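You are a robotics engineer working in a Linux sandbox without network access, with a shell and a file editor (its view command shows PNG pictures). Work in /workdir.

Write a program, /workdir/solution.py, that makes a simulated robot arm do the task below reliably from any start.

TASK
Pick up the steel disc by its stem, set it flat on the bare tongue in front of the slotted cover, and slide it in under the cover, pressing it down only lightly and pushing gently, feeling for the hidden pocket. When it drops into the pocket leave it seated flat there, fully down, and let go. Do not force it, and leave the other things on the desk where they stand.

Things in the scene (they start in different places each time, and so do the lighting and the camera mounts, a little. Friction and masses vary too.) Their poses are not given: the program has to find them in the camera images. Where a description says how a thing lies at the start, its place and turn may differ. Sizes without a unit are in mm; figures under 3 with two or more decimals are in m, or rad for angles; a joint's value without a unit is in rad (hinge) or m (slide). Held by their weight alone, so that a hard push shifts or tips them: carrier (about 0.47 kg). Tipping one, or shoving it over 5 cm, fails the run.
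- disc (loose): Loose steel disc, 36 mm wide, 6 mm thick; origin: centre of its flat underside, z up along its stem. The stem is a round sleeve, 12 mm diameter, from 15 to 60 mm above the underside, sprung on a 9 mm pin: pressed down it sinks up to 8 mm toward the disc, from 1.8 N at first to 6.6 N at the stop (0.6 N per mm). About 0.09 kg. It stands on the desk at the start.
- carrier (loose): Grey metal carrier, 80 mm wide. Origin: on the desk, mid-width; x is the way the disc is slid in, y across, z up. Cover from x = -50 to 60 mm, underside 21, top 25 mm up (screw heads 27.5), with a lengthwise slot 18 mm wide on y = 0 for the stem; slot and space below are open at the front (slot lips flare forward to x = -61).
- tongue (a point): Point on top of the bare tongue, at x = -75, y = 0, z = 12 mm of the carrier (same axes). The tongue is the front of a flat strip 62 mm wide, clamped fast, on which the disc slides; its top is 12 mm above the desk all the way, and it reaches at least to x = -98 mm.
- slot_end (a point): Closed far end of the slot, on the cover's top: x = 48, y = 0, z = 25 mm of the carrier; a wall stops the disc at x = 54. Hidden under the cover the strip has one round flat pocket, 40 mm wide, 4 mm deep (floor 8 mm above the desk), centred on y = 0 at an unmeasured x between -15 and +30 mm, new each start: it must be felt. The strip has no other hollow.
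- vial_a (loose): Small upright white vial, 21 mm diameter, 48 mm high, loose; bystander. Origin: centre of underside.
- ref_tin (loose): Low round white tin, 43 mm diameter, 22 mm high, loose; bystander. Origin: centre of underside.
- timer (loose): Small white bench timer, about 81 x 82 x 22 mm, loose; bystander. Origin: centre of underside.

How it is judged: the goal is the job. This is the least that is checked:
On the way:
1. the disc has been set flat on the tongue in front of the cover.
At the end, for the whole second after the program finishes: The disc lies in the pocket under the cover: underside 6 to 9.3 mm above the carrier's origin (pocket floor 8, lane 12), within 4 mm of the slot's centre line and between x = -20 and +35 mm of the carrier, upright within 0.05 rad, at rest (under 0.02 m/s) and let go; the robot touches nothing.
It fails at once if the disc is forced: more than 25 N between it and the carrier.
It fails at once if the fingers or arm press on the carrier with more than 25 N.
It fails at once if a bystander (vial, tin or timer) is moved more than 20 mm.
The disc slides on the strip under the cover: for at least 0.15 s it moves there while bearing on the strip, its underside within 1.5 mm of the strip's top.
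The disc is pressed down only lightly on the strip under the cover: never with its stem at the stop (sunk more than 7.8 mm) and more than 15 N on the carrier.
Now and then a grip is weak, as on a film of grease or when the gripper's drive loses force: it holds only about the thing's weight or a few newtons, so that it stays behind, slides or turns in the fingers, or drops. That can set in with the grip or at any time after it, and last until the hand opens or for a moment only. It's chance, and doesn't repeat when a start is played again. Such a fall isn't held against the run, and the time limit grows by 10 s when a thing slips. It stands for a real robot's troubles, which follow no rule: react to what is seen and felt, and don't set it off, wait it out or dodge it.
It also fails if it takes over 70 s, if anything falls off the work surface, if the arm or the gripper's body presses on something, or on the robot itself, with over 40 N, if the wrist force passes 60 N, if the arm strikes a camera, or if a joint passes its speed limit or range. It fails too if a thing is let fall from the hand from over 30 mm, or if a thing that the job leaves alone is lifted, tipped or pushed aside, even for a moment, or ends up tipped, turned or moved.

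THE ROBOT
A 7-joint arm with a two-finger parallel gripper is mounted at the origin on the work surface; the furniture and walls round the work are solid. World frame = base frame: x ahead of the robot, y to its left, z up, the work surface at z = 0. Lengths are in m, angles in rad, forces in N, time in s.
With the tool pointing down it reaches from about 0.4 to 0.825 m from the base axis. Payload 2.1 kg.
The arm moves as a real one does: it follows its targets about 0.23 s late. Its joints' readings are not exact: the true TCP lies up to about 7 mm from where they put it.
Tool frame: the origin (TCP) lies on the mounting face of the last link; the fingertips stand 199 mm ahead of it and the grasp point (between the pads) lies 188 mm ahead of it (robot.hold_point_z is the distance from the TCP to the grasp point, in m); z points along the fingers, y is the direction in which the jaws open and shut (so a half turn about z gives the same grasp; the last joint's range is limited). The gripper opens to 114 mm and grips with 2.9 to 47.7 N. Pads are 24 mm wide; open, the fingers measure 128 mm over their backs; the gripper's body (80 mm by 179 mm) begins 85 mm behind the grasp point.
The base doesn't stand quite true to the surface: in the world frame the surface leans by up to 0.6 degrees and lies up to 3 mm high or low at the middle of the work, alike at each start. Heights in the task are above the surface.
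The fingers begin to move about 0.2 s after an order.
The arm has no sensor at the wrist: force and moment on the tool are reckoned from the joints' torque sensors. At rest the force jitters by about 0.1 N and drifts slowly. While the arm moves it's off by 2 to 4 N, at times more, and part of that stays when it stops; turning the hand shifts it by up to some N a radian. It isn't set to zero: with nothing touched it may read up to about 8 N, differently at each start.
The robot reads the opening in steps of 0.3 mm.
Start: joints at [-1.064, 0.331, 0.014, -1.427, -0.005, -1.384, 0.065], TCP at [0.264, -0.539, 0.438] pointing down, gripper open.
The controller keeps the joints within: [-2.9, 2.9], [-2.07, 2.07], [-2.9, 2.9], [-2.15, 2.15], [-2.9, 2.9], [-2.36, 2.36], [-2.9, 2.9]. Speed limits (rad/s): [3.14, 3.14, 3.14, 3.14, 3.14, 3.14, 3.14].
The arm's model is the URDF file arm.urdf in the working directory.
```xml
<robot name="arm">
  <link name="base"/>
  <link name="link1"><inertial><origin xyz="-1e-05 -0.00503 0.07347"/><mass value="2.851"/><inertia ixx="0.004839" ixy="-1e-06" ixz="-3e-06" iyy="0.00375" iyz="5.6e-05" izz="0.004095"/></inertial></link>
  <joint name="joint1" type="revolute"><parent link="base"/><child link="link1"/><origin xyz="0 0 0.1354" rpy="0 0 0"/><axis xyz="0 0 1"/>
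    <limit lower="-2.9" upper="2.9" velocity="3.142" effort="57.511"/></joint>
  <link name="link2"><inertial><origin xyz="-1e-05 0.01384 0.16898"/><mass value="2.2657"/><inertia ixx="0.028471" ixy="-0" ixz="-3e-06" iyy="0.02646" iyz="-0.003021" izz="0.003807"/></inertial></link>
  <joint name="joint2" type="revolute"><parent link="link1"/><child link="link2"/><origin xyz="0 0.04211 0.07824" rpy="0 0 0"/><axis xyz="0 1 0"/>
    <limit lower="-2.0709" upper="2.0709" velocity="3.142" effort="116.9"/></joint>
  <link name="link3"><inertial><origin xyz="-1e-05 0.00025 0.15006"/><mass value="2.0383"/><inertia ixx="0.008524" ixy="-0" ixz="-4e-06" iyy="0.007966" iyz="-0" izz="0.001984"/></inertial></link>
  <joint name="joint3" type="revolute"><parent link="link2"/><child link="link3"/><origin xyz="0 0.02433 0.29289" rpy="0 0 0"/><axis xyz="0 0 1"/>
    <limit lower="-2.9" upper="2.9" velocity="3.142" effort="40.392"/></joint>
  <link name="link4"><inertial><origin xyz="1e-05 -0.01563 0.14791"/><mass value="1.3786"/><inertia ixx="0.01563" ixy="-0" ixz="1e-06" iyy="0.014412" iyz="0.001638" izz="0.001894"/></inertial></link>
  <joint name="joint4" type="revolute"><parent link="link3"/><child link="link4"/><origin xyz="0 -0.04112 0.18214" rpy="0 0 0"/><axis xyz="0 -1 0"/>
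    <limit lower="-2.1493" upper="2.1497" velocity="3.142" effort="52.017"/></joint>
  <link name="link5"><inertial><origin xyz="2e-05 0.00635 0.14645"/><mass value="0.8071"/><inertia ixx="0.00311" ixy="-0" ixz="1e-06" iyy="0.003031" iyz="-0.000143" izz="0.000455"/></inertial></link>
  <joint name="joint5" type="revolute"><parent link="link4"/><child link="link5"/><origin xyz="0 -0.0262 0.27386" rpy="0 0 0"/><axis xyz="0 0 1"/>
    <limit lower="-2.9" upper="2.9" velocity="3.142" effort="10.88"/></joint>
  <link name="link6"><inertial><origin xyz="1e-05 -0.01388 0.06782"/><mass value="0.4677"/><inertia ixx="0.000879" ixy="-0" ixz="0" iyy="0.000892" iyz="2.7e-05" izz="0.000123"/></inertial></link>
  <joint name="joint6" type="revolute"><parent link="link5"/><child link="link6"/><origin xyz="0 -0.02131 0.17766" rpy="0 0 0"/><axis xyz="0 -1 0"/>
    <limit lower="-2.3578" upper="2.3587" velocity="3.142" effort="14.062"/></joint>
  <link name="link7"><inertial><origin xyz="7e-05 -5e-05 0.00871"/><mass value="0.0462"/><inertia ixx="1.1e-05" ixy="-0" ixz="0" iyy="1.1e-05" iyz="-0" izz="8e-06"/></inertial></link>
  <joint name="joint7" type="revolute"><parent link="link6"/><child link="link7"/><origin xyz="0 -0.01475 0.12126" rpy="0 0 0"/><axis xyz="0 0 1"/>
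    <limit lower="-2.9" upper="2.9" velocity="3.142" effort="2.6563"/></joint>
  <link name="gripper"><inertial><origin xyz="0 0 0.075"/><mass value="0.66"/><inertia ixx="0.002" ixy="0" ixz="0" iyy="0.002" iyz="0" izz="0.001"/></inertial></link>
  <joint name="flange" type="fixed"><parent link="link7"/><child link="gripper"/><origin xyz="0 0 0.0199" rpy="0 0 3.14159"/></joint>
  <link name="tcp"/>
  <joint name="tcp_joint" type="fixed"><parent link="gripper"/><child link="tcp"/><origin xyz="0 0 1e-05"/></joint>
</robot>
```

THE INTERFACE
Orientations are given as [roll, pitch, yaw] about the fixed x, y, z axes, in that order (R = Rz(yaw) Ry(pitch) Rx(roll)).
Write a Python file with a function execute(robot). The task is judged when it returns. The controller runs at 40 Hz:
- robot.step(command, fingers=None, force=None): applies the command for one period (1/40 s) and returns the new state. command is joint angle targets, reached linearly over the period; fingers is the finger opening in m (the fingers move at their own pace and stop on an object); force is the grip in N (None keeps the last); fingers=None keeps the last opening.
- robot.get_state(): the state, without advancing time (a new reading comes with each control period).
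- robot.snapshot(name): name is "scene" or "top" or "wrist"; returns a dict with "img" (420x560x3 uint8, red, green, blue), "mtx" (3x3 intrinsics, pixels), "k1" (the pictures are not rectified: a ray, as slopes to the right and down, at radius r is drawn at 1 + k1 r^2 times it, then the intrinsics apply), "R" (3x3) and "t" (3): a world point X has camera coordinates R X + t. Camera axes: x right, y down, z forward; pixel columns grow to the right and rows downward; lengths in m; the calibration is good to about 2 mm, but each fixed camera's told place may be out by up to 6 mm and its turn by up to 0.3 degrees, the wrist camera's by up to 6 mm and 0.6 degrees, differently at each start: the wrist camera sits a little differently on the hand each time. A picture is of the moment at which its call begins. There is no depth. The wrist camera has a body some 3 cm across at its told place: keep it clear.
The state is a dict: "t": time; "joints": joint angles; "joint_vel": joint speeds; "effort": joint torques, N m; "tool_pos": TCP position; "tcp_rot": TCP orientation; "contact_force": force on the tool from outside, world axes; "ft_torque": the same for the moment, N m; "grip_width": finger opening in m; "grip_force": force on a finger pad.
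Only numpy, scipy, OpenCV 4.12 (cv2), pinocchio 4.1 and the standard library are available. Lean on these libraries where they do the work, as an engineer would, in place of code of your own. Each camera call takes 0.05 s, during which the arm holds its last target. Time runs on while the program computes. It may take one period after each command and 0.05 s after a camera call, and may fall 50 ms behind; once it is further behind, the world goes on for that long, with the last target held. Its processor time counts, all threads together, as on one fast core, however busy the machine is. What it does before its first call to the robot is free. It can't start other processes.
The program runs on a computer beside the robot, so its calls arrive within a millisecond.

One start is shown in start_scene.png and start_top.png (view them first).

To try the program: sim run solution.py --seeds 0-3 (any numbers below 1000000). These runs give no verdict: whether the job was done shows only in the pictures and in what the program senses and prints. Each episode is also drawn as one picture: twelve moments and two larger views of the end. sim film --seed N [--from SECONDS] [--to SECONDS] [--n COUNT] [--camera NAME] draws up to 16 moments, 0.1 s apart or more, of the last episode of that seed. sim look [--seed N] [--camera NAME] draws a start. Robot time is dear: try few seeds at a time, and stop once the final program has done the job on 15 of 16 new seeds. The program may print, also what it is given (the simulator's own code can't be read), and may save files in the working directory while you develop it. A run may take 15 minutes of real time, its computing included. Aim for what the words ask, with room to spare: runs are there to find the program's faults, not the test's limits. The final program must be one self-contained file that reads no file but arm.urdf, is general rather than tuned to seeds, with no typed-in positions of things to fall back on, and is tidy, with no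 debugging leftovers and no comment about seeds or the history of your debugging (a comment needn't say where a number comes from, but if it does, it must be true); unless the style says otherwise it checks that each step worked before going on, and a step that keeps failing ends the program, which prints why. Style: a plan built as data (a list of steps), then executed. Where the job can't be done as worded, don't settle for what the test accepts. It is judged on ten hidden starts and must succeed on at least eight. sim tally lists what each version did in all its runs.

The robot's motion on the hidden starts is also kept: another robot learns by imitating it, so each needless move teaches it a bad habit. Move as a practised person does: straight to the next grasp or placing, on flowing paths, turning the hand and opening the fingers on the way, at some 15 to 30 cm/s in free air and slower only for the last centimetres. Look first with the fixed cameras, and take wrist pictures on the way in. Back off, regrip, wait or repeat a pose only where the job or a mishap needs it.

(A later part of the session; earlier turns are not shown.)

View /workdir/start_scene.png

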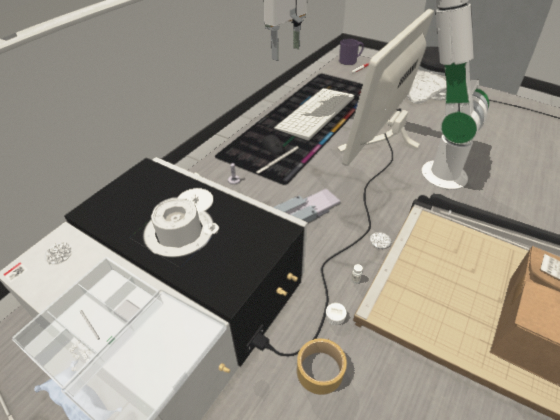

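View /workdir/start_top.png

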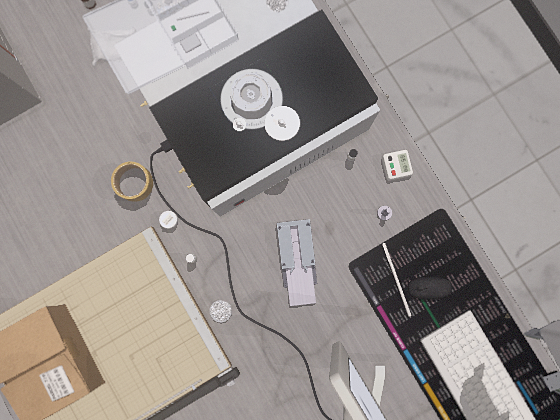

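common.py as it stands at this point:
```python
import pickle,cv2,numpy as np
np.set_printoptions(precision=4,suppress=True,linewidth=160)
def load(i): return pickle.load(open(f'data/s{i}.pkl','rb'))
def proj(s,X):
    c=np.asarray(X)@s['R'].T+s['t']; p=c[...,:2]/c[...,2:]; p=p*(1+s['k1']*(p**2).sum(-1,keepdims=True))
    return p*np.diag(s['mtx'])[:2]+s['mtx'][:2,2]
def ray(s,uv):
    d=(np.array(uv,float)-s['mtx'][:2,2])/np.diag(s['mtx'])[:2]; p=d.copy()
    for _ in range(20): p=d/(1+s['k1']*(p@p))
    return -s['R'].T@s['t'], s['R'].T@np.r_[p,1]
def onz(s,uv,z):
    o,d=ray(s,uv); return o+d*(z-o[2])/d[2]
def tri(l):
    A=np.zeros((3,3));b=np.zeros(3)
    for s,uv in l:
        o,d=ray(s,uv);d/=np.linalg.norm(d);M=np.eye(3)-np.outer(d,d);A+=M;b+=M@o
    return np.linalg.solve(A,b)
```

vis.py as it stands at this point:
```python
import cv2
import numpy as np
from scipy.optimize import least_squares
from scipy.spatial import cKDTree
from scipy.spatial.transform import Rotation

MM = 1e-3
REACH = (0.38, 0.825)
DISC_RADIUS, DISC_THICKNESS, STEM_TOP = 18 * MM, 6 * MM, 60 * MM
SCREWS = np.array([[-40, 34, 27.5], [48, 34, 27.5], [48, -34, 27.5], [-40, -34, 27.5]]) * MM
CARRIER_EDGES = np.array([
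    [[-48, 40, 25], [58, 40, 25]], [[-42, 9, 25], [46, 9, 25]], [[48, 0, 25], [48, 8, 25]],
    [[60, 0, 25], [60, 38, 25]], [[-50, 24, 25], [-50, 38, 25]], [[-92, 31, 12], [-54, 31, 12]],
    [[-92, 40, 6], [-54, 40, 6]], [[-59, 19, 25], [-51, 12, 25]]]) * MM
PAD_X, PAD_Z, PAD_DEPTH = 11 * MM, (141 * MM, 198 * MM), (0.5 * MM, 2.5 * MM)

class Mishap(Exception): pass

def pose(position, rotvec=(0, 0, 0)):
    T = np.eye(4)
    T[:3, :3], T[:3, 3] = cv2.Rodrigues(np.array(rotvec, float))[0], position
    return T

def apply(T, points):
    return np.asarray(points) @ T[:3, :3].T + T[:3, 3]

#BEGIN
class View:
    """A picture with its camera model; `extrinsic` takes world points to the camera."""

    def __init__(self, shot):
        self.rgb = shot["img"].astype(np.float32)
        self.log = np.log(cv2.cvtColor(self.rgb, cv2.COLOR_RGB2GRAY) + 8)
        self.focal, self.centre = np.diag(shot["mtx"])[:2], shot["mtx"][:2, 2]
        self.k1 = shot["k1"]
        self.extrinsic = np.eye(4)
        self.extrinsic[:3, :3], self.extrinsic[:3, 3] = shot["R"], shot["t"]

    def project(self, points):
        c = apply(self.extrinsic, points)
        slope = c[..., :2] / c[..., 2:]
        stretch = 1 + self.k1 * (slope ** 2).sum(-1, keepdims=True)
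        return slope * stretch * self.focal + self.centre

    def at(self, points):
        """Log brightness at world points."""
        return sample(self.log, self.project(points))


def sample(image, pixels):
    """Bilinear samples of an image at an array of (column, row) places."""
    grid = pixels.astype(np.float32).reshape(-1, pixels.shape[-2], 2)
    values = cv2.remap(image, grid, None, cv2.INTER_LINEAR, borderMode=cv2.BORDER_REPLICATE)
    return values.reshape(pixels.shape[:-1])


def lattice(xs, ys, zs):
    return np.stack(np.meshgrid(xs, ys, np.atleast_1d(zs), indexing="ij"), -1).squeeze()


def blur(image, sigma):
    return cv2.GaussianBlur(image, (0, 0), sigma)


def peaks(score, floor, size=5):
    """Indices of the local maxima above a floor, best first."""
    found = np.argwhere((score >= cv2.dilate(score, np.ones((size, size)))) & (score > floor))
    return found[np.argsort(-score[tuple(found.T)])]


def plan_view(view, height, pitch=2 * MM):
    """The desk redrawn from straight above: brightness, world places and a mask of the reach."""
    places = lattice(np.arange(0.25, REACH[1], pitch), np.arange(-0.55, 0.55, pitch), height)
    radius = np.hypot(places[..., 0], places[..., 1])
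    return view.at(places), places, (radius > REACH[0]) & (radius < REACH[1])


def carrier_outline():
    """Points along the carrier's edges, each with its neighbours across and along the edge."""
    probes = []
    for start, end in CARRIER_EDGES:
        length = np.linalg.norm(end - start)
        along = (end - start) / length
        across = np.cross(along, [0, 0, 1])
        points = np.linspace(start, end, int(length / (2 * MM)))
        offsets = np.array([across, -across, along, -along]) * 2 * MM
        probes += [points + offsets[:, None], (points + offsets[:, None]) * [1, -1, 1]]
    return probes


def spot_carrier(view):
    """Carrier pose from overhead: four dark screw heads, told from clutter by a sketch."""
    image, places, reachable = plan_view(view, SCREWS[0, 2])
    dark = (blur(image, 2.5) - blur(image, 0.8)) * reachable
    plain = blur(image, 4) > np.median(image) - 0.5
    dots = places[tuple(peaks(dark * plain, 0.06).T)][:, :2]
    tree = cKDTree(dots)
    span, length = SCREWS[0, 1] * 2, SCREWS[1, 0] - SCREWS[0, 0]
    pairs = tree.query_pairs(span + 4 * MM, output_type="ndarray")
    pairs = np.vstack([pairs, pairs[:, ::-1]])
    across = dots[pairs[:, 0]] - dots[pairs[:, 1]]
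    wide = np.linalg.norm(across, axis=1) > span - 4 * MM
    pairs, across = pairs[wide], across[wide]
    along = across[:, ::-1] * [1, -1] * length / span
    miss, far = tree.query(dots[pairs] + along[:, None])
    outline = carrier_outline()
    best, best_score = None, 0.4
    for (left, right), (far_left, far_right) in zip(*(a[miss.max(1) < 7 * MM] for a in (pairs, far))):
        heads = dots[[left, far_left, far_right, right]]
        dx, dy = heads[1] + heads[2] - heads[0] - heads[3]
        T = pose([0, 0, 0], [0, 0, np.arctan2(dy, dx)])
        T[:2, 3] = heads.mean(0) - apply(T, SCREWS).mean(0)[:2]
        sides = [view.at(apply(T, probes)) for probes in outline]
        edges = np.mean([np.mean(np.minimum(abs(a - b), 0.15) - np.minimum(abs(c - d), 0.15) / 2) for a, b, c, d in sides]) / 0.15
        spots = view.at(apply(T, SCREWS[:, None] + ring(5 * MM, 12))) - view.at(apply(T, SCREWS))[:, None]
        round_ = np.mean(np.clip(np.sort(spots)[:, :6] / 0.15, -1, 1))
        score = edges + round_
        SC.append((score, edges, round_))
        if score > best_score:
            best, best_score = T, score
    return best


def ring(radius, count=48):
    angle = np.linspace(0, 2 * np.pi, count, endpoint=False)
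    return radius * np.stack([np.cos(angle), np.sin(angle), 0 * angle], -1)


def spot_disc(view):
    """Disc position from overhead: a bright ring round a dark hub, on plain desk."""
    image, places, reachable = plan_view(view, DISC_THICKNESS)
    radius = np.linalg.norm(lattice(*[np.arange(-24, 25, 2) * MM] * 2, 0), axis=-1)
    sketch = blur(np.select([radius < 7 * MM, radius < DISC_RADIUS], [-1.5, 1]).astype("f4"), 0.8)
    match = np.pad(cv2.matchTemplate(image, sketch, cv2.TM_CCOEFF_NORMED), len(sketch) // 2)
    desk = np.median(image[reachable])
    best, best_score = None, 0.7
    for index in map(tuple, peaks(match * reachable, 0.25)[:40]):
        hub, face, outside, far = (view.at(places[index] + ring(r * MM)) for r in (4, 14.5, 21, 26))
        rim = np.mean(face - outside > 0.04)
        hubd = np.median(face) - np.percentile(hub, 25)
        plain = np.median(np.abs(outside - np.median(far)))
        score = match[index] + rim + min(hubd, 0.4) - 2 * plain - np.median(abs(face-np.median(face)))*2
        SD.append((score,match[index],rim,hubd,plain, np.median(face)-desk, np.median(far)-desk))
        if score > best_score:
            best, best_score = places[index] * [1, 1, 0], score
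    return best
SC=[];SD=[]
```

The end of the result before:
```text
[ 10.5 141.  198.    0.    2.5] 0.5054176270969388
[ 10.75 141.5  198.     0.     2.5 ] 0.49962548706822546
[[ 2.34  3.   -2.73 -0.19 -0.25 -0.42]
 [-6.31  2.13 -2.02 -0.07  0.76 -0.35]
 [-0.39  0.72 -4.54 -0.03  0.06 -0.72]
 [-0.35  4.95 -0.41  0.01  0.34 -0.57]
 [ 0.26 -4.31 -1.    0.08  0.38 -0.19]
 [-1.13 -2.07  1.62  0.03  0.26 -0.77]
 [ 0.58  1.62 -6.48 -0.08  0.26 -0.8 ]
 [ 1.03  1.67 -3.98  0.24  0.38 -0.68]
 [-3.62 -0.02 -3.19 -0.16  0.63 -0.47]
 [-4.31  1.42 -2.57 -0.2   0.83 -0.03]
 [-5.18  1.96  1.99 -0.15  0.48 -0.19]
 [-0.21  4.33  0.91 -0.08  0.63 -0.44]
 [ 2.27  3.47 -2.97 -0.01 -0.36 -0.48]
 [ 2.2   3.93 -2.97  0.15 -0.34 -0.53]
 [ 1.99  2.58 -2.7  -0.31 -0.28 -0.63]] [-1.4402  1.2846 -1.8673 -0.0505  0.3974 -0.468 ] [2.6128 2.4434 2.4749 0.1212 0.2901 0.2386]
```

```bash
cd /workdir; cat > solution.py <<'E'
"""Pick up a steel disc by its stem, slide it under a slotted cover and seat it in a hidden pocket.

The overhead camera finds the disc and the carrier, the wrist camera refines both on the way in,
and the pocket is felt: the sprung stem unloads as the disc drops, then the pocket's wall stops it.
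The job is the list PLAN at the end of the file, which execute() works through.
"""
from collections import Counter, namedtuple

import cv2
import numpy as np
import pinocchio as pin
from scipy.optimize import least_squares
from scipy.spatial import cKDTree

MM = 1e-3
UP = np.array([0.0, 0.0, 1.0])

# The robot.
PERIOD, LAG = 1 / 40, 0.23
REACH = (0.38, 0.825)
FINGER_LENGTH = 199 * MM
PAD_X, PAD_Z, PAD_DEPTH = 10.75 * MM, (140.5 * MM, 197 * MM), (0.0, 2.5 * MM)

# The disc, and the carrier in its own frame.
DISC_RADIUS, DISC_THICKNESS, STEM_WIDTH = 18 * MM, 6 * MM, 12 * MM
STRIP_TOP, POCKET_DEPTH, POCKET_PLAY = 12 * MM, 4 * MM, 2 * MM
POCKET_RANGE = (-15 * MM, 30 * MM)
TONGUE = np.array([-76 * MM, 0, STRIP_TOP])
SCREWS = np.array([[-40, 34, 27.5], [48, 34, 27.5], [48, -34, 27.5], [-40, -34, 27.5]]) * MM
CARRIER_EDGES = np.array([  # those of the left half
    [[-48, 40, 25], [58, 40, 25]], [[-42, 9, 25], [46, 9, 25]], [[48, 0, 25], [48, 8, 25]],
    [[60, 0, 25], [60, 38, 25]], [[-50, 24, 25], [-50, 38, 25]], [[-92, 31, 12], [-54, 31, 12]],
    [[-92, 40, 6], [-54, 40, 6]], [[-59, 19, 25], [-51, 12, 25]]]) * MM

# How the job is done.
HAND_YAW = np.radians(30)  # keeps the gripper's long side parallel to the tall instrument
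OPENING, GRIP_FORCE = 40 * MM, 30.0
GRIP_HEIGHT = 38 * MM  # of the fingertips above the disc's underside
CARRY_HEIGHT = 52 * MM  # of the disc above the desk: clear of the cover even if the stem slips
PRESS_DEPTH = 5.5 * MM  # more than the pocket's depth, less than the stem's travel
FREE_SPEED, SLIDE_SPEED, FEEL_SPEED = 0.30, 0.045, 0.014


class Mishap(Exception):
    """A step did not work; `remedy` names the step to go on from."""

    def __init__(self, reason, remedy):
        super().__init__(reason)
        self.remedy = remedy


# ---------------------------------------------------------------- geometry

def pose(position, rotvec=(0, 0, 0)):
    return pin.SE3(pin.exp3(np.array(rotvec, float)), np.array(position, float)).homogeneous


def apply(transform, points):
    return np.asarray(points) @ transform[:3, :3].T + transform[:3, 3]


def lattice(xs, ys, zs):
    return np.stack(np.meshgrid(xs, ys, np.atleast_1d(zs), indexing="ij"), -1).squeeze()


def ring(radius, count=48):
    angle = np.linspace(0, 2 * np.pi, count, endpoint=False)
    return radius * np.stack([np.cos(angle), np.sin(angle), 0 * angle], -1)


def unit(vectors):
    return vectors / np.linalg.norm(vectors, axis=-1, keepdims=True)


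def level(vector):
    return vector * [1, 1, 0]


# ---------------------------------------------------------------- pictures

class View:
    """A picture with its camera model; `extrinsic` takes world points to the camera."""

    def __init__(self, shot, correction=np.eye(4)):
        self.rgb = shot["img"].astype(np.float32)
        self.log = np.log(cv2.cvtColor(self.rgb, cv2.COLOR_RGB2GRAY) + 8)
        self.focal, self.centre = np.diag(shot["mtx"])[:2], shot["mtx"][:2, 2]
        self.k1 = shot["k1"]
        self.extrinsic = correction @ pin.SE3(np.array(shot["R"]), np.array(shot["t"])).homogeneous

    def project(self, points):
        seen = apply(self.extrinsic, points)
        slope = seen[..., :2] / seen[..., 2:]
        stretch = 1 + self.k1 * (slope ** 2).sum(-1, keepdims=True)
        return slope * stretch * self.focal + self.centre

    def at(self, points):
        """Log brightness at world points."""
        return sample(self.log, self.project(points))


def sample(image, pixels):
    """Bilinear samples of an image at an array of (column, row) places."""
    grid = pixels.astype(np.float32).reshape(-1, pixels.shape[-2], 2)
    values = cv2.remap(image, grid, None, cv2.INTER_LINEAR, borderMode=cv2.BORDER_REPLICATE)
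    return values.reshape(pixels.shape[:-1])


def blur(image, sigma):
    return cv2.GaussianBlur(image, (0, 0), sigma)


def peaks(score, floor):
    """Indices of the local maxima above a floor, best first."""
    found = np.argwhere((score >= cv2.dilate(score, np.ones((5, 5)))) & (score > floor))
    return found[np.argsort(-score[tuple(found.T)])]


def shifts(reach, pitch):
    """A square of trial pixel shifts, shaped to add to an array of pixels."""
    steps = np.arange(-reach, reach + pitch / 2, pitch)
    return lattice(steps, steps, 0)[..., :2].reshape(-1, 1, 2)


def plan_view(view, height):
    """The desk redrawn from straight above: brightness, world places and a mask of the reach."""
    places = lattice(np.arange(0.25, REACH[1], 2 * MM), np.arange(-0.55, 0.55, 2 * MM), height)
    radius = np.hypot(places[..., 0], places[..., 1])
    return view.at(places), places, (radius > REACH[0]) & (radius < REACH[1])


def carrier_likeness(view, carrier):
    """How well the edges and screw heads of a carrier so placed show in the picture, 0 to 2."""
    contrast, edges = 0.15, []
    for start, end in np.vstack([CARRIER_EDGES, CARRIER_EDGES * [1, -1, 1]]):
        along = unit(end - start)
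        across = np.cross(along, UP)
        points = np.linspace(start, end, int(np.linalg.norm(end - start) / (2 * MM)))
        probes = points + np.array([across, -across, along, -along])[:, None] * 2 * MM
        shade = view.at(apply(carrier, probes))
        over, beside = np.minimum(np.abs(shade[::2] - shade[1::2]) / contrast, 1).mean(1)
        edges.append(over - beside / 2)
    heads = apply(carrier, SCREWS)
    darker = view.at(heads[:, None] + ring(5 * MM, 12)) - view.at(heads)[:, None]
    return np.mean(edges) + np.clip(np.sort(darker)[:, :6] / contrast, -1, 1).mean()


def spot_carrier(view):
    """The carrier's pose from overhead, or None: the likeliest rectangle of four dark dots."""
    image, places, reachable = plan_view(view, SCREWS[0, 2])
    on_light = blur(image, 4) > np.median(image) - 0.7
    dark = (blur(image, 2.5) - blur(image, 0.8)) * (reachable & on_light)
    dots = places[tuple(peaks(dark, 0.05).T)][:, :2]
    tree = cKDTree(dots)
    width, length = SCREWS[0, 1] - SCREWS[3, 1], SCREWS[1, 0] - SCREWS[0, 0]
    near = tree.query_pairs(width + 4 * MM, output_type="ndarray")
    near = np.vstack([near, near[:, ::-1]])
    across = dots[near[:, 0]] - dots[near[:, 1]]
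    miss, far = tree.query(dots[near] + across[:, None, ::-1] * [1, -1] * length / width)
    fits = (np.linalg.norm(across, axis=1) > width - 4 * MM) & (miss.max(1) < 7 * MM)
    best, best_score = None, 0.9
    for near_pair, far_pair in zip(dots[near[fits]], dots[far[fits]]):
        dx, dy = (far_pair - near_pair).sum(0)
        carrier = pose([0, 0, 0], UP * np.arctan2(dy, dx))
        carrier[:2, 3] = (near_pair + far_pair).mean(0) / 2 - apply(carrier, SCREWS).mean(0)[:2]
        score = carrier_likeness(view, carrier)
        if score > best_score:
            best, best_score = carrier, score
    return best


def spot_disc(view):
    """The disc's place from overhead, or None: an even, bright ring round a dark hub."""
    image, places, reachable = plan_view(view, DISC_THICKNESS)
    steps = np.arange(-24, 25, 2) * MM
    radius = np.linalg.norm(lattice(steps, steps, 0), axis=-1)
    sketch = blur(np.select([radius < 7 * MM, radius < DISC_RADIUS], [-1.5, 1]).astype("f4"), 0.8)
    match = np.pad(cv2.matchTemplate(image, sketch, cv2.TM_CCOEFF_NORMED), len(steps) // 2)
    best, best_score = None, 1.5
    for index in map(tuple, peaks(match * reachable, 0.25)[:40]):
        hub, face, near, far = (view.at(places[index] + ring(r * MM)) for r in (4, 14.5, 21, 26))
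        rim = np.mean(face - near > 0.04)
        dark_hub = min(np.median(face) - np.percentile(hub, 25), 0.4)
        uneven = np.median(abs(near - np.median(far))) + np.median(abs(face - np.median(face)))
        score = match[index] + 1.5 * rim + dark_hub - 2 * uneven
        if score > best_score:
            best, best_score = level(places[index]), score
    return best


def fit_outline(image, draw, outward, spread, search, contrast):
    """Fit the outline draw(parameters) to places where the image falls off outwards.

    Each parameter is expected within about its `spread` of zero, and the outline within `search`
    pixels of draw(0). Returns the parameters and the share of the outline that lies on an edge.
    """
    scaled = np.zeros(len(spread))
    trials = draw(scaled) + shifts(search, 1.5)
    fall = sample(image, trials - 1.5 * outward) - sample(image, trials + 1.5 * outward)
    pixels = trials[np.clip(fall, -3 * contrast, 3 * contrast).mean(1).argmax()]
    for reach in (5, 3, 2):
        offsets = np.arange(-reach - 1, reach + 1.1, 0.25)
        profile = sample(image, pixels[:, None] + outward[:, None] * offsets[:, None])
        fall = profile[:, :-8] - profile[:, 8:]
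        steepest = fall.argmax(1)
        edge = pixels + outward * offsets[steepest + 4, None]
        weight = np.clip(fall.max(1) / contrast - 0.5, 0, 1)
        weight[(steepest == 0) | (steepest == fall.shape[1] - 1)] = 0

        def misfit(p):
            return np.r_[weight * np.sum((draw(p * spread) - edge) * outward, 1), 0.4 * p]

        scaled = least_squares(misfit, scaled, loss="soft_l1", f_scale=0.4, max_nfev=8, ftol=1e-3).x
        pixels = draw(scaled * spread)
    on_edge = (weight > 0.5) & (np.abs(np.sum((pixels - edge) * outward, 1)) < 1)
    return scaled * spread, on_edge.mean()


def calibrate_wrist(view, hand, opening):
    """The shift of the wrist camera that puts the green pads where it sees them, or None."""
    red, green, blue = cv2.split(blur(view.rgb, 0.8))
    greenness = np.minimum(green - 0.6 * red - 0.4 * blue, green - blue) / (green + 100)
    points, outward = [], []
    for side in (-1, 1):
        box = lattice([-PAD_X, PAD_X], side * (opening / 2 + np.array(PAD_DEPTH)), PAD_Z)
        box = apply(hand, box.reshape(-1, 3))
        hull = box[cv2.convexHull(view.project(box).astype("f4"), returnPoints=False).ravel()]
        for start, end in zip(hull, np.roll(hull, -1, 0)):
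            du, dv = view.project(end) - view.project(start)
            count = int(np.hypot(du, dv) / 3)
            if count > 4:
                points.extend(np.linspace(start, end, count + 4)[2:-2])
                outward.extend([[dv, -du]] * count)
    points, to_world = np.array(points), view.extrinsic[:3, :3].T
    shift, share = fit_outline(
        np.clip(greenness, 0, 0.15), lambda p: view.project(points + to_world @ p),
        unit(np.array(outward)), np.full(3, 4 * MM), search=18, contrast=0.02)
    LOG.append(('cal', shift * 1e3, share))
    return pose(shift) if share > 0.35 else None


def refine_disc(view, guess, search, height_spread=4 * MM):
    """The disc's place from its rim in a wrist picture, or None. `search` is in pixels."""
    rim = guess + UP * DISC_THICKNESS + ring(DISC_RADIUS, 72)
    outward = unit(view.project(rim) - view.project(rim.mean(0)))
    shift, share = fit_outline(
        blur(view.log, 0.7), lambda p: view.project(rim + p), outward,
        np.array([20 * MM, 20 * MM, height_spread]), search, contrast=0.05)
    LOG.append(('disc', guess * 1e3, shift * 1e3, share))
    return guess + shift if share > 0.35 else None


def refine_carrier(view, guess, search):
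    """The carrier's pose from the screw sockets in a wrist picture, or None."""
    dark = blur(view.log, 3.0) - blur(view.log, 1.3)
    slack = 4
    trials = view.project(apply(guess, SCREWS)) + shifts(search, 2)
    nearby = sample(cv2.dilate(dark, np.ones((slack + 1, slack + 1))), trials)
    pixels = trials[np.minimum(nearby, 0.3).sum(1).argmax()]
    for reach, pitch in ((slack + 2, 1), (1, 0.1)):
        trials = pixels + shifts(reach, pitch)
        response = sample(cv2.resize(dark, None, fx=1, fy=1), trials)
        pixels = trials[response.argmax(0), np.arange(len(SCREWS))]
    strength = response.max(0)
    for _ in range(3):
        trials = pixels + shifts(2, 0.5)
        weight = np.maximum(sample(dark, trials) - 0.6 * strength, 1e-9)[..., None]
        pixels = (trials * weight).sum(0) / weight.sum(0)
    inside = np.all((pixels > 6) & (pixels < np.array(dark.shape[::-1]) - 6), axis=1)
    seen = inside & (strength > 0.12)
    if seen.sum() < 3:
        LOG.append(('car none', strength))
        return None
    spread = np.array([10 * MM, 10 * MM, 6 * MM, 0.002, 0.002, 0.05])

    def placed(p):
        shift, turn = np.split(p * spread, 2)
        return guess @ pose(shift, turn)

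    def misfit(p):
        return np.r_[(view.project(apply(placed(p), SCREWS)) - pixels)[seen].ravel(), 0.2 * p]

    fit = least_squares(misfit, np.zeros(6), max_nfev=10)
    LOG.append(('car', placed(fit.x)[:3, 3] * 1e3, np.degrees(pin.log3(placed(fit.x)[:3, :3])), strength, fit.fun[:-6]))
    return placed(fit.x) if np.abs(fit.fun[:-6]).max() < 1.5 else None


# ---------------------------------------------------------------- motion

def ease(u, ramp):
    """The share of a stroke done at the share u of its time; `ramp` of that is spent speeding up."""
    if u > 0.5:
        return 1 - ease(max(1 - u, 0), ramp)
    if u > ramp:
        return (u - ramp / 2) / (1 - ramp)
    return (u - ramp / np.pi * np.sin(np.pi * max(u, 0) / ramp)) / 2 / (1 - ramp)


class Arm:
    """Moves the fingertips, hand pointing down, along a sum of smooth, overlapping strokes."""

    Stroke = namedtuple("Stroke", "change start duration ramp")
    MOVING_JOINTS = [0, 1, 3, 4, 5, 6]  # the upper arm's twist is held, so the elbow stays up

    def __init__(self, robot):
        self.robot = robot
        self.model = pin.buildModelFromUrdf("arm.urdf")
        self.data = self.model.createData()
        self.frame = self.model.getFrameId("tcp")
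        self.state = robot.get_state()
        self.joints = np.array(self.state["joints"])
        self.origin = np.r_[self.tip, self.state["tcp_rot"][2]]  # x, y, z, yaw
        self.strokes, self.clock = [], 0.0
        self.fingers = None
        self.forces, self.tips = [], []

    @property
    def hand(self):
        rotation = pin.rpy.rpyToMatrix(np.array(self.state["tcp_rot"]))
        return pin.SE3(rotation, np.array(self.state["tool_pos"])).homogeneous

    @property
    def tip(self):
        return apply(self.hand, UP * FINGER_LENGTH)

    @property
    def target(self):
        return self.origin + sum(s.change * ease((self.clock - s.start) / s.duration, s.ramp)
                                 for s in self.strokes)

    @property
    def goal(self):
        """Where the fingertips will be when all strokes are done."""
        return (self.origin + sum(s.change for s in self.strokes))[:3]

    @property
    def time_left(self):
        return max([s.start + s.duration - self.clock for s in self.strokes], default=0)

    def stroke(self, change, duration, delay=0.0, ramp=0.5, turn=0.0):
        self.strokes.append(self.Stroke(np.r_[change, turn], self.clock + delay, duration, ramp))

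    def glide(self, change, speed, delay=0.0):
        """Add a stroke at a steady speed; returns its duration."""
        ramp_time = 0.15
        duration = max(np.linalg.norm(change) / speed, ramp_time) + ramp_time
        self.stroke(change, duration, delay, ramp_time / duration)
        return duration

    def halt(self):
        self.origin, self.strokes = self.target, []

    def tick(self):
        self.clock += PERIOD
        *tip, yaw = self.target
        position, rotation = tip + UP * FINGER_LENGTH, pin.rpy.rpyToMatrix(np.pi, 0, yaw)
        for _ in range(3):
            jacobian = pin.computeFrameJacobian(
                self.model, self.data, self.joints, self.frame, pin.LOCAL_WORLD_ALIGNED)
            now = pin.updateFramePlacement(self.model, self.data, self.frame)
            error = np.r_[position - now.translation, pin.log3(rotation @ now.rotation.T)]
            self.joints[self.MOVING_JOINTS] += np.linalg.solve(
                jacobian[:, self.MOVING_JOINTS], error)
        self.state = self.robot.step(self.joints.copy(), fingers=self.fingers, force=GRIP_FORCE)
        self.forces.append(np.array(self.state["contact_force"]))
        self.tips.append(self.tip)

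    def run(self, until=lambda: False, extra=0.0):
        """Go on until the condition holds (True) or `extra` s after the last stroke (False)."""
        end = self.clock + max(self.time_left, 0) + extra
        while not until():
            if self.clock >= end:
                return False
            self.tick()
        return True

    def near_goal(self, distance):
        return np.linalg.norm(self.goal - self.tip) < distance

    def force(self, count=3, ago=0):
        """The mean of `count` force readings, the last of them `ago` periods old."""
        return np.mean(self.forces[-count - ago:][:count], axis=0)

    def force_step(self):
        """How much the force has changed in the last fifth of a second."""
        return self.force(2) - self.force(5, ago=6)


# ---------------------------------------------------------------- the job

class Job:
    """The steps of the job, and what is known about the disc and the carrier so far."""

    def __init__(self, robot):
        self.robot, self.arm = robot, Arm(robot)
        self.wrist_correction = np.eye(4)
        self.carrier = None  # its pose
        self.disc = None  # centre of its underside while it stands free
        self.hold = None  # from the fingertips to the disc's underside while it is held
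        self.unloaded = None  # the force reading before the disc was pressed down
        self.direction = 1  # of the search along the slot

    def look(self):
        return View(self.robot.snapshot("wrist"), self.wrist_correction)

    def look_at_carrier(self, view, search):
        found = refine_carrier(view, self.carrier, search)
        if found is not None:
            self.carrier = found
        return found is not None

    def in_slot(self, tip):
        """The held disc's place in the carrier's frame, for fingertips at `tip`."""
        return apply(np.linalg.inv(self.carrier), tip + self.hold)

    @property
    def along(self):
        return unit(level(self.carrier[:3, 0]))

    def check_held(self):
        if self.arm.state["grip_width"] < STEM_WIDTH - 3 * MM:
            raise Mishap("the disc has left the fingers", "find the disc again")

    def survey(self):
        arm = self.arm
        correction = calibrate_wrist(View(self.robot.snapshot("wrist")), arm.hand, arm.state["grip_width"])
        top = View(self.robot.snapshot("top"))
        self.carrier, self.disc = spot_carrier(top), spot_disc(top)
        for name, found in (("pads", correction), ("carrier", self.carrier), ("disc", self.disc)):
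            if found is None:
                raise Mishap(f"cannot see the {name}", "survey")
        self.wrist_correction = correction

    def reach(self):
        arm = self.arm
        arm.fingers = OPENING
        way = self.disc + UP * GRIP_HEIGHT - arm.goal
        duration = max(np.linalg.norm(way[:2]) / FREE_SPEED / 0.7, 0.6)
        last = min(-way[2], 0.11)
        arm.stroke(level(way), duration, ramp=0.3)
        arm.stroke(UP * (way[2] + last), duration, turn=HAND_YAW - arm.target[3])
        arm.stroke(-UP * last, 1.4, delay=duration - 0.5, ramp=0.5)
        seen = False
        for height, search in ((0.085, 27), (0.04, 12)):
            arm.run(lambda: arm.near_goal(height), extra=LAG)
            view = self.look()
            found = refine_disc(view, self.disc, search if seen else 30)
            if found is not None:
                arm.stroke(found - self.disc, 0.4)
                self.disc, seen = found, True
        if not seen:
            raise Mishap("the wrist camera does not find the disc", "find the disc again")
        arm.run(lambda: arm.near_goal(5 * MM), extra=1.0)

    def grip(self):
        arm = self.arm
        arm.fingers = 0.0
        arm.run(lambda: arm.state["grip_force"] > GRIP_FORCE / 2, extra=1.0)
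        if abs(arm.state["grip_width"] - STEM_WIDTH) > 3 * MM:
            raise Mishap("the fingers missed the stem", "find the disc again")
        jaw = arm.hand[:3, 1]
        self.hold = self.disc - arm.tip
        LOG.append(('hold', self.hold * 1e3, (self.hold @ jaw) * 1e3))
        self.hold -= jaw * (self.hold @ jaw)

    def carry(self):
        arm = self.arm
        lift = CARRY_HEIGHT + self.carrier[2, 3] - self.disc[2]
        hover = TONGUE + UP * 5 * MM
        arm.stroke(UP * lift, 0.6)
        way = apply(self.carrier, hover) - self.hold - arm.goal
        duration = max(np.linalg.norm(way[:2]) / FREE_SPEED / 0.6, 0.9)
        arm.stroke(level(way), duration, delay=0.3, ramp=0.4)
        arm.stroke(UP * way[2], 0.9, delay=0.3 + duration - 0.25)
        for distance, search in ((None, 0), (0.07, 36), (0.018, 10)):
            if distance is None:
                arm.run(lambda: self.check_held() or arm.tip[2] + self.hold[2] > self.disc[2] + 0.035)
            else:
                arm.run(lambda: self.check_held() or arm.near_goal(distance), extra=LAG)
            view = self.look()
            refine_disc(view, arm.tip + self.hold, 6)
            if distance and self.look_at_carrier(view, search):
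                arm.stroke(apply(self.carrier, hover) - self.hold - arm.goal, 0.35)

    def press(self):
        arm = self.arm
        arm.glide(-UP * 16 * MM, FEEL_SPEED, delay=max(arm.time_left - 0.3, 0))
        arm.run(lambda: arm.near_goal(22 * MM))
        if not arm.run(lambda: self.check_held() or arm.force_step()[2] > 1.4, extra=LAG):
            raise Mishap("no touch", "regrip")
        self.unloaded = arm.force(8, ago=4)
        touch = arm.tips[-2]
        LOG.append(('touch', self.in_slot(touch) * 1e3))
        arm.halt()
        arm.stroke(UP * (touch[2] - PRESS_DEPTH - arm.goal[2]), 0.2)
        arm.run(extra=0.2)
        LOG.append(('press', arm.force() - self.unloaded))

    def slide(self):
        arm = self.arm
        x = self.in_slot(arm.goal)[0]
        arm.glide(self.along * (-0.027 - x) * (1 - FEEL_SPEED / SLIDE_SPEED), SLIDE_SPEED - FEEL_SPEED)
        arm.glide(self.along * (0.033 - self.in_slot(arm.goal)[0]), FEEL_SPEED)
        arm.run(lambda: self.in_slot(arm.tip)[0] > -0.035)
        view = self.look()
        self.look_at_carrier(view, 6)
        arm.stroke(-self.carrier[:3, 1] * self.in_slot(arm.tip)[1], 0.4)
        LOG.append(('slide', self.in_slot(arm.tip) * 1e3))
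        arm.run(lambda: self.in_slot(arm.tip)[0] > -0.021)
        arm.run(lambda: arm.force_step()[2] < -1.4, extra=LAG)
        arm.halt()
        LOG.append(('drop', self.in_slot(arm.tip) * 1e3))

    def seat(self):
        arm = self.arm
        arm.glide(self.along * 3 * MM, 0.005)
        arm.run(extra=0.4)
        self.look_at_carrier(self.look(), 6)
        arm.stroke(-self.along * 3.5 * MM, 0.3)
        arm.run(extra=0.4)

    def release(self):
        arm = self.arm
        arm.fingers = OPENING
        arm.run(extra=0.5)
        self.look_at_carrier(self.look(), 6)
        arm.stroke(UP * 0.07, 0.8)
        arm.run(extra=0.3)
        self.look_at_carrier(self.look(), 6)


LOG = []

def execute(robot):
    job = Job(robot)
    for f in (job.survey, job.reach, job.grip, job.carry, job.press, job.slide, job.seat, job.release):
        LOG.append((f.__name__,))
        f()
E
cat > harness.py <<'E'

import pickle as _pk, os as _os, traceback as _tb
_execute = execute
class _Rec:
    def __init__(s, r): s.r, s.log, s.pics = r, [], []
    def get_state(s): return s.r.get_state()
    def step(s, q, fingers=None, force=None):
        st = s.r.step(q, fingers=fingers, force=force); s.log.append((q, fingers, st)); return st
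    def snapshot(s, n):
        st = s.r.get_state(); p = s.r.snapshot(n); s.pics.append((n, st, p)); return p
class _Log(list):
    def append(s, x): list.append(s, (_rec.r.get_state()['t'],) + tuple(x))
def execute(robot):
    global LOG, _rec
    _rec = _Rec(robot); LOG = _Log()
    try: _execute(_rec)
    except Exception: print(_tb.format_exc())
    i = 0
    while _os.path.exists(f'data/r{i}.pkl'): i += 1
    _pk.dump((_rec.log, _rec.pics, list(LOG)), open(f'data/r{i}.pkl', 'wb'))
    np.set_printoptions(precision=2, suppress=True, linewidth=200)
    print('run', i)
    for l in LOG: print(*[round(float(a), 2) if isinstance(a, float) else a for a in l])
E
cat > show.py <<'E'
from common import *
import sys
from scipy.spatial.transform import Rotation as Ro
log,pics,LOG=pickle.load(open(f'data/r{sys.argv[1]}.pkl','rb'))
ims=[]
for n,st,p in pics:
    if n!='wrist': continue
    im=cv2.resize(p['img'][80:380,130:500,::-1],None,fx=1.7,fy=1.7,interpolation=cv2.INTER_CUBIC);im=cv2.convertScaleAbs(im,alpha=1.4)
    cv2.putText(im,'%.2f'%st['t'],(5,25),0,.8,(0,0,255),2);ims.append(im)
ims=ims[1:]
while len(ims)%3: ims.append(ims[0]*0)
cv2.imwrite('z.png',np.vstack([np.hstack(ims[i:i+3]) for i in range(0,len(ims),3)]))
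t=np.array([s['t'] for q,f,s in log]);F=np.array([s['contact_force'] for q,f,s in log])
P=np.array([s['tool_pos']+Ro.from_euler('xyz',s['tcp_rot']).apply([0,0,.199]) for q,f,s in log])
sp=np.r_[0,np.linalg.norm(np.diff(P,axis=0),axis=1)/np.diff(t)]
t0=float(sys.argv[2]) if len(sys.argv)>2 else 0
k=t>=t0;F=F-F[k][:10].mean(0)
rows=[('F xyz (BGR)',F,2),('tip z mm',P[:,2:]*1e3,10 if t0 else 50),('speed mm/s',sp[:,None]*1e3,50),('width,gripF',np.array([[s['grip_width']*1e3,s['grip_force']] for q,f,s in log]),20)]
Wd=1800;o=[]
for name,Y,g in rows:
    H=420 if name[0]=='F' else 220;im=np.full((H,Wd,3),255,np.uint8);lo,hi=Y[k].min(),Y[k].max()+1e-6
    X=lambda a:np.int32(40+(a-t0)/(t[-1]-t0)*(Wd-50));V=lambda y:np.int32(H-15-(y-lo)/(hi-lo)*(H-30))
    for y in np.arange(np.ceil(lo/g)*g,hi,g): cv2.line(im,(40,V(y)),(Wd,V(y)),(220,220,220));cv2.putText(im,'%g'%y,(0,V(y)+4),0,.45,(0,0,0))
    for a in np.arange(np.ceil(t0),t[-1]): cv2.line(im,(X(a),0),(X(a),H),(220,220,220));cv2.putText(im,'%g'%a,(X(a),H-2),0,.45,(0,0,0))
    for j in range(Y.shape[1]): cv2.polylines(im,[np.c_[X(t[k]),V(Y[k,j])]],False,[(255,0,0),(0,160,0),(0,0,255)][j],1,cv2.LINE_AA)
    cv2.putText(im,name,(50,15),0,.5,(0,0,0));o.append(im)
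cv2.imwrite('z2.png',np.vstack(o))
E
cat solution.py harness.py > dev.py; sim run dev.py --seeds 0; python3 show.py 0
```

View /workdir/z.png

View /workdir/z2.png

```text
seed 0: ran (17.22 s)
  peaks (forces smoothed over 0.04 s; joint_speed as a share of its limit): {'wrist_N': 5.69, 'joint_speed': 0.43}
  printed:
    run 0
    0.0 survey
    0.05 cal [ 1.51  2.88 -1.73] 0.8
    0.1 reach
    2.77 disc [ 574. -138.    0.] [-2.78  3.28 -2.77] 0.88
    3.15 disc [ 571.22 -134.72   -2.77] [ 0.82 -0.2   1.64] 0.85
    3.48 grip
    3.95 hold [ -0.15   0.06 -38.22] -0.14
    3.95 carry
    4.35 disc [ 579.75 -145.69   34.13] [0.23 0.91 1.46] 0.65
    5.3 disc [470.64 -23.13  58.26] [0.11 0.36 1.23] 0.58
    5.3 car [504.93  -1.83  -1.27] [  0.23  -0.24 -13.4 ] [0.34 0.36 0.42 0.16] [ 1.61 -1.26 -0.34  0.1  -0.46 -1.09 -0.81  2.36]
    5.95 disc [435.9   12.42  33.8 ] [-0.68 -0.62 -1.51] 0.07
    5.95 car [504.18  -1.92   1.4 ] [  0.1    0.05 -13.68] [0.36 0.4  0.43 0.44] [-0.03 -0.1  -0.28  0.15  0.36  0.1  -0.03 -0.16]
    5.95 press
    6.92 touch [-75.96  -0.02   8.72]
    7.33 press [-0.97  0.59  4.63]
    7.33 slide
    8.65 car [504.48  -2.11   1.58] [  0.18   0.07 -13.62] [0.39 0.37 0.45 0.03] [ 0.03 -0.14 -0.19  0.08  0.18  0.05]
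    8.65 slide [-35.29   1.75   1.88]
    12.32 drop [19.7   0.25  1.66]
    12.32 seat
    13.53 car [508.76  -3.93   2.46] [  0.26   0.13 -14.23] [0.41 0.34 0.41 0.07] [ 0.12 -0.11 -0.22 -0.06  0.12  0.17]
    14.22 release
    14.78 car [508.82  -4.13   2.03] [  0.25   0.25 -14.19] [0.39 0.35 0.47 0.42] [-0.26 -0.09 -0.13  0.17  0.21  0.15  0.2  -0.26]
    15.93 car [508.26  -3.62   1.52] [  0.29   0.25 -14.01] [0.39 0.38 0.39 0.19] [ 0.43  0.02 -0.2   0.09  0.32 -0.26 -0.55  0.15]
seed 0 drawn, picture: /workdir/pics/film_14_0.png
1 run
```

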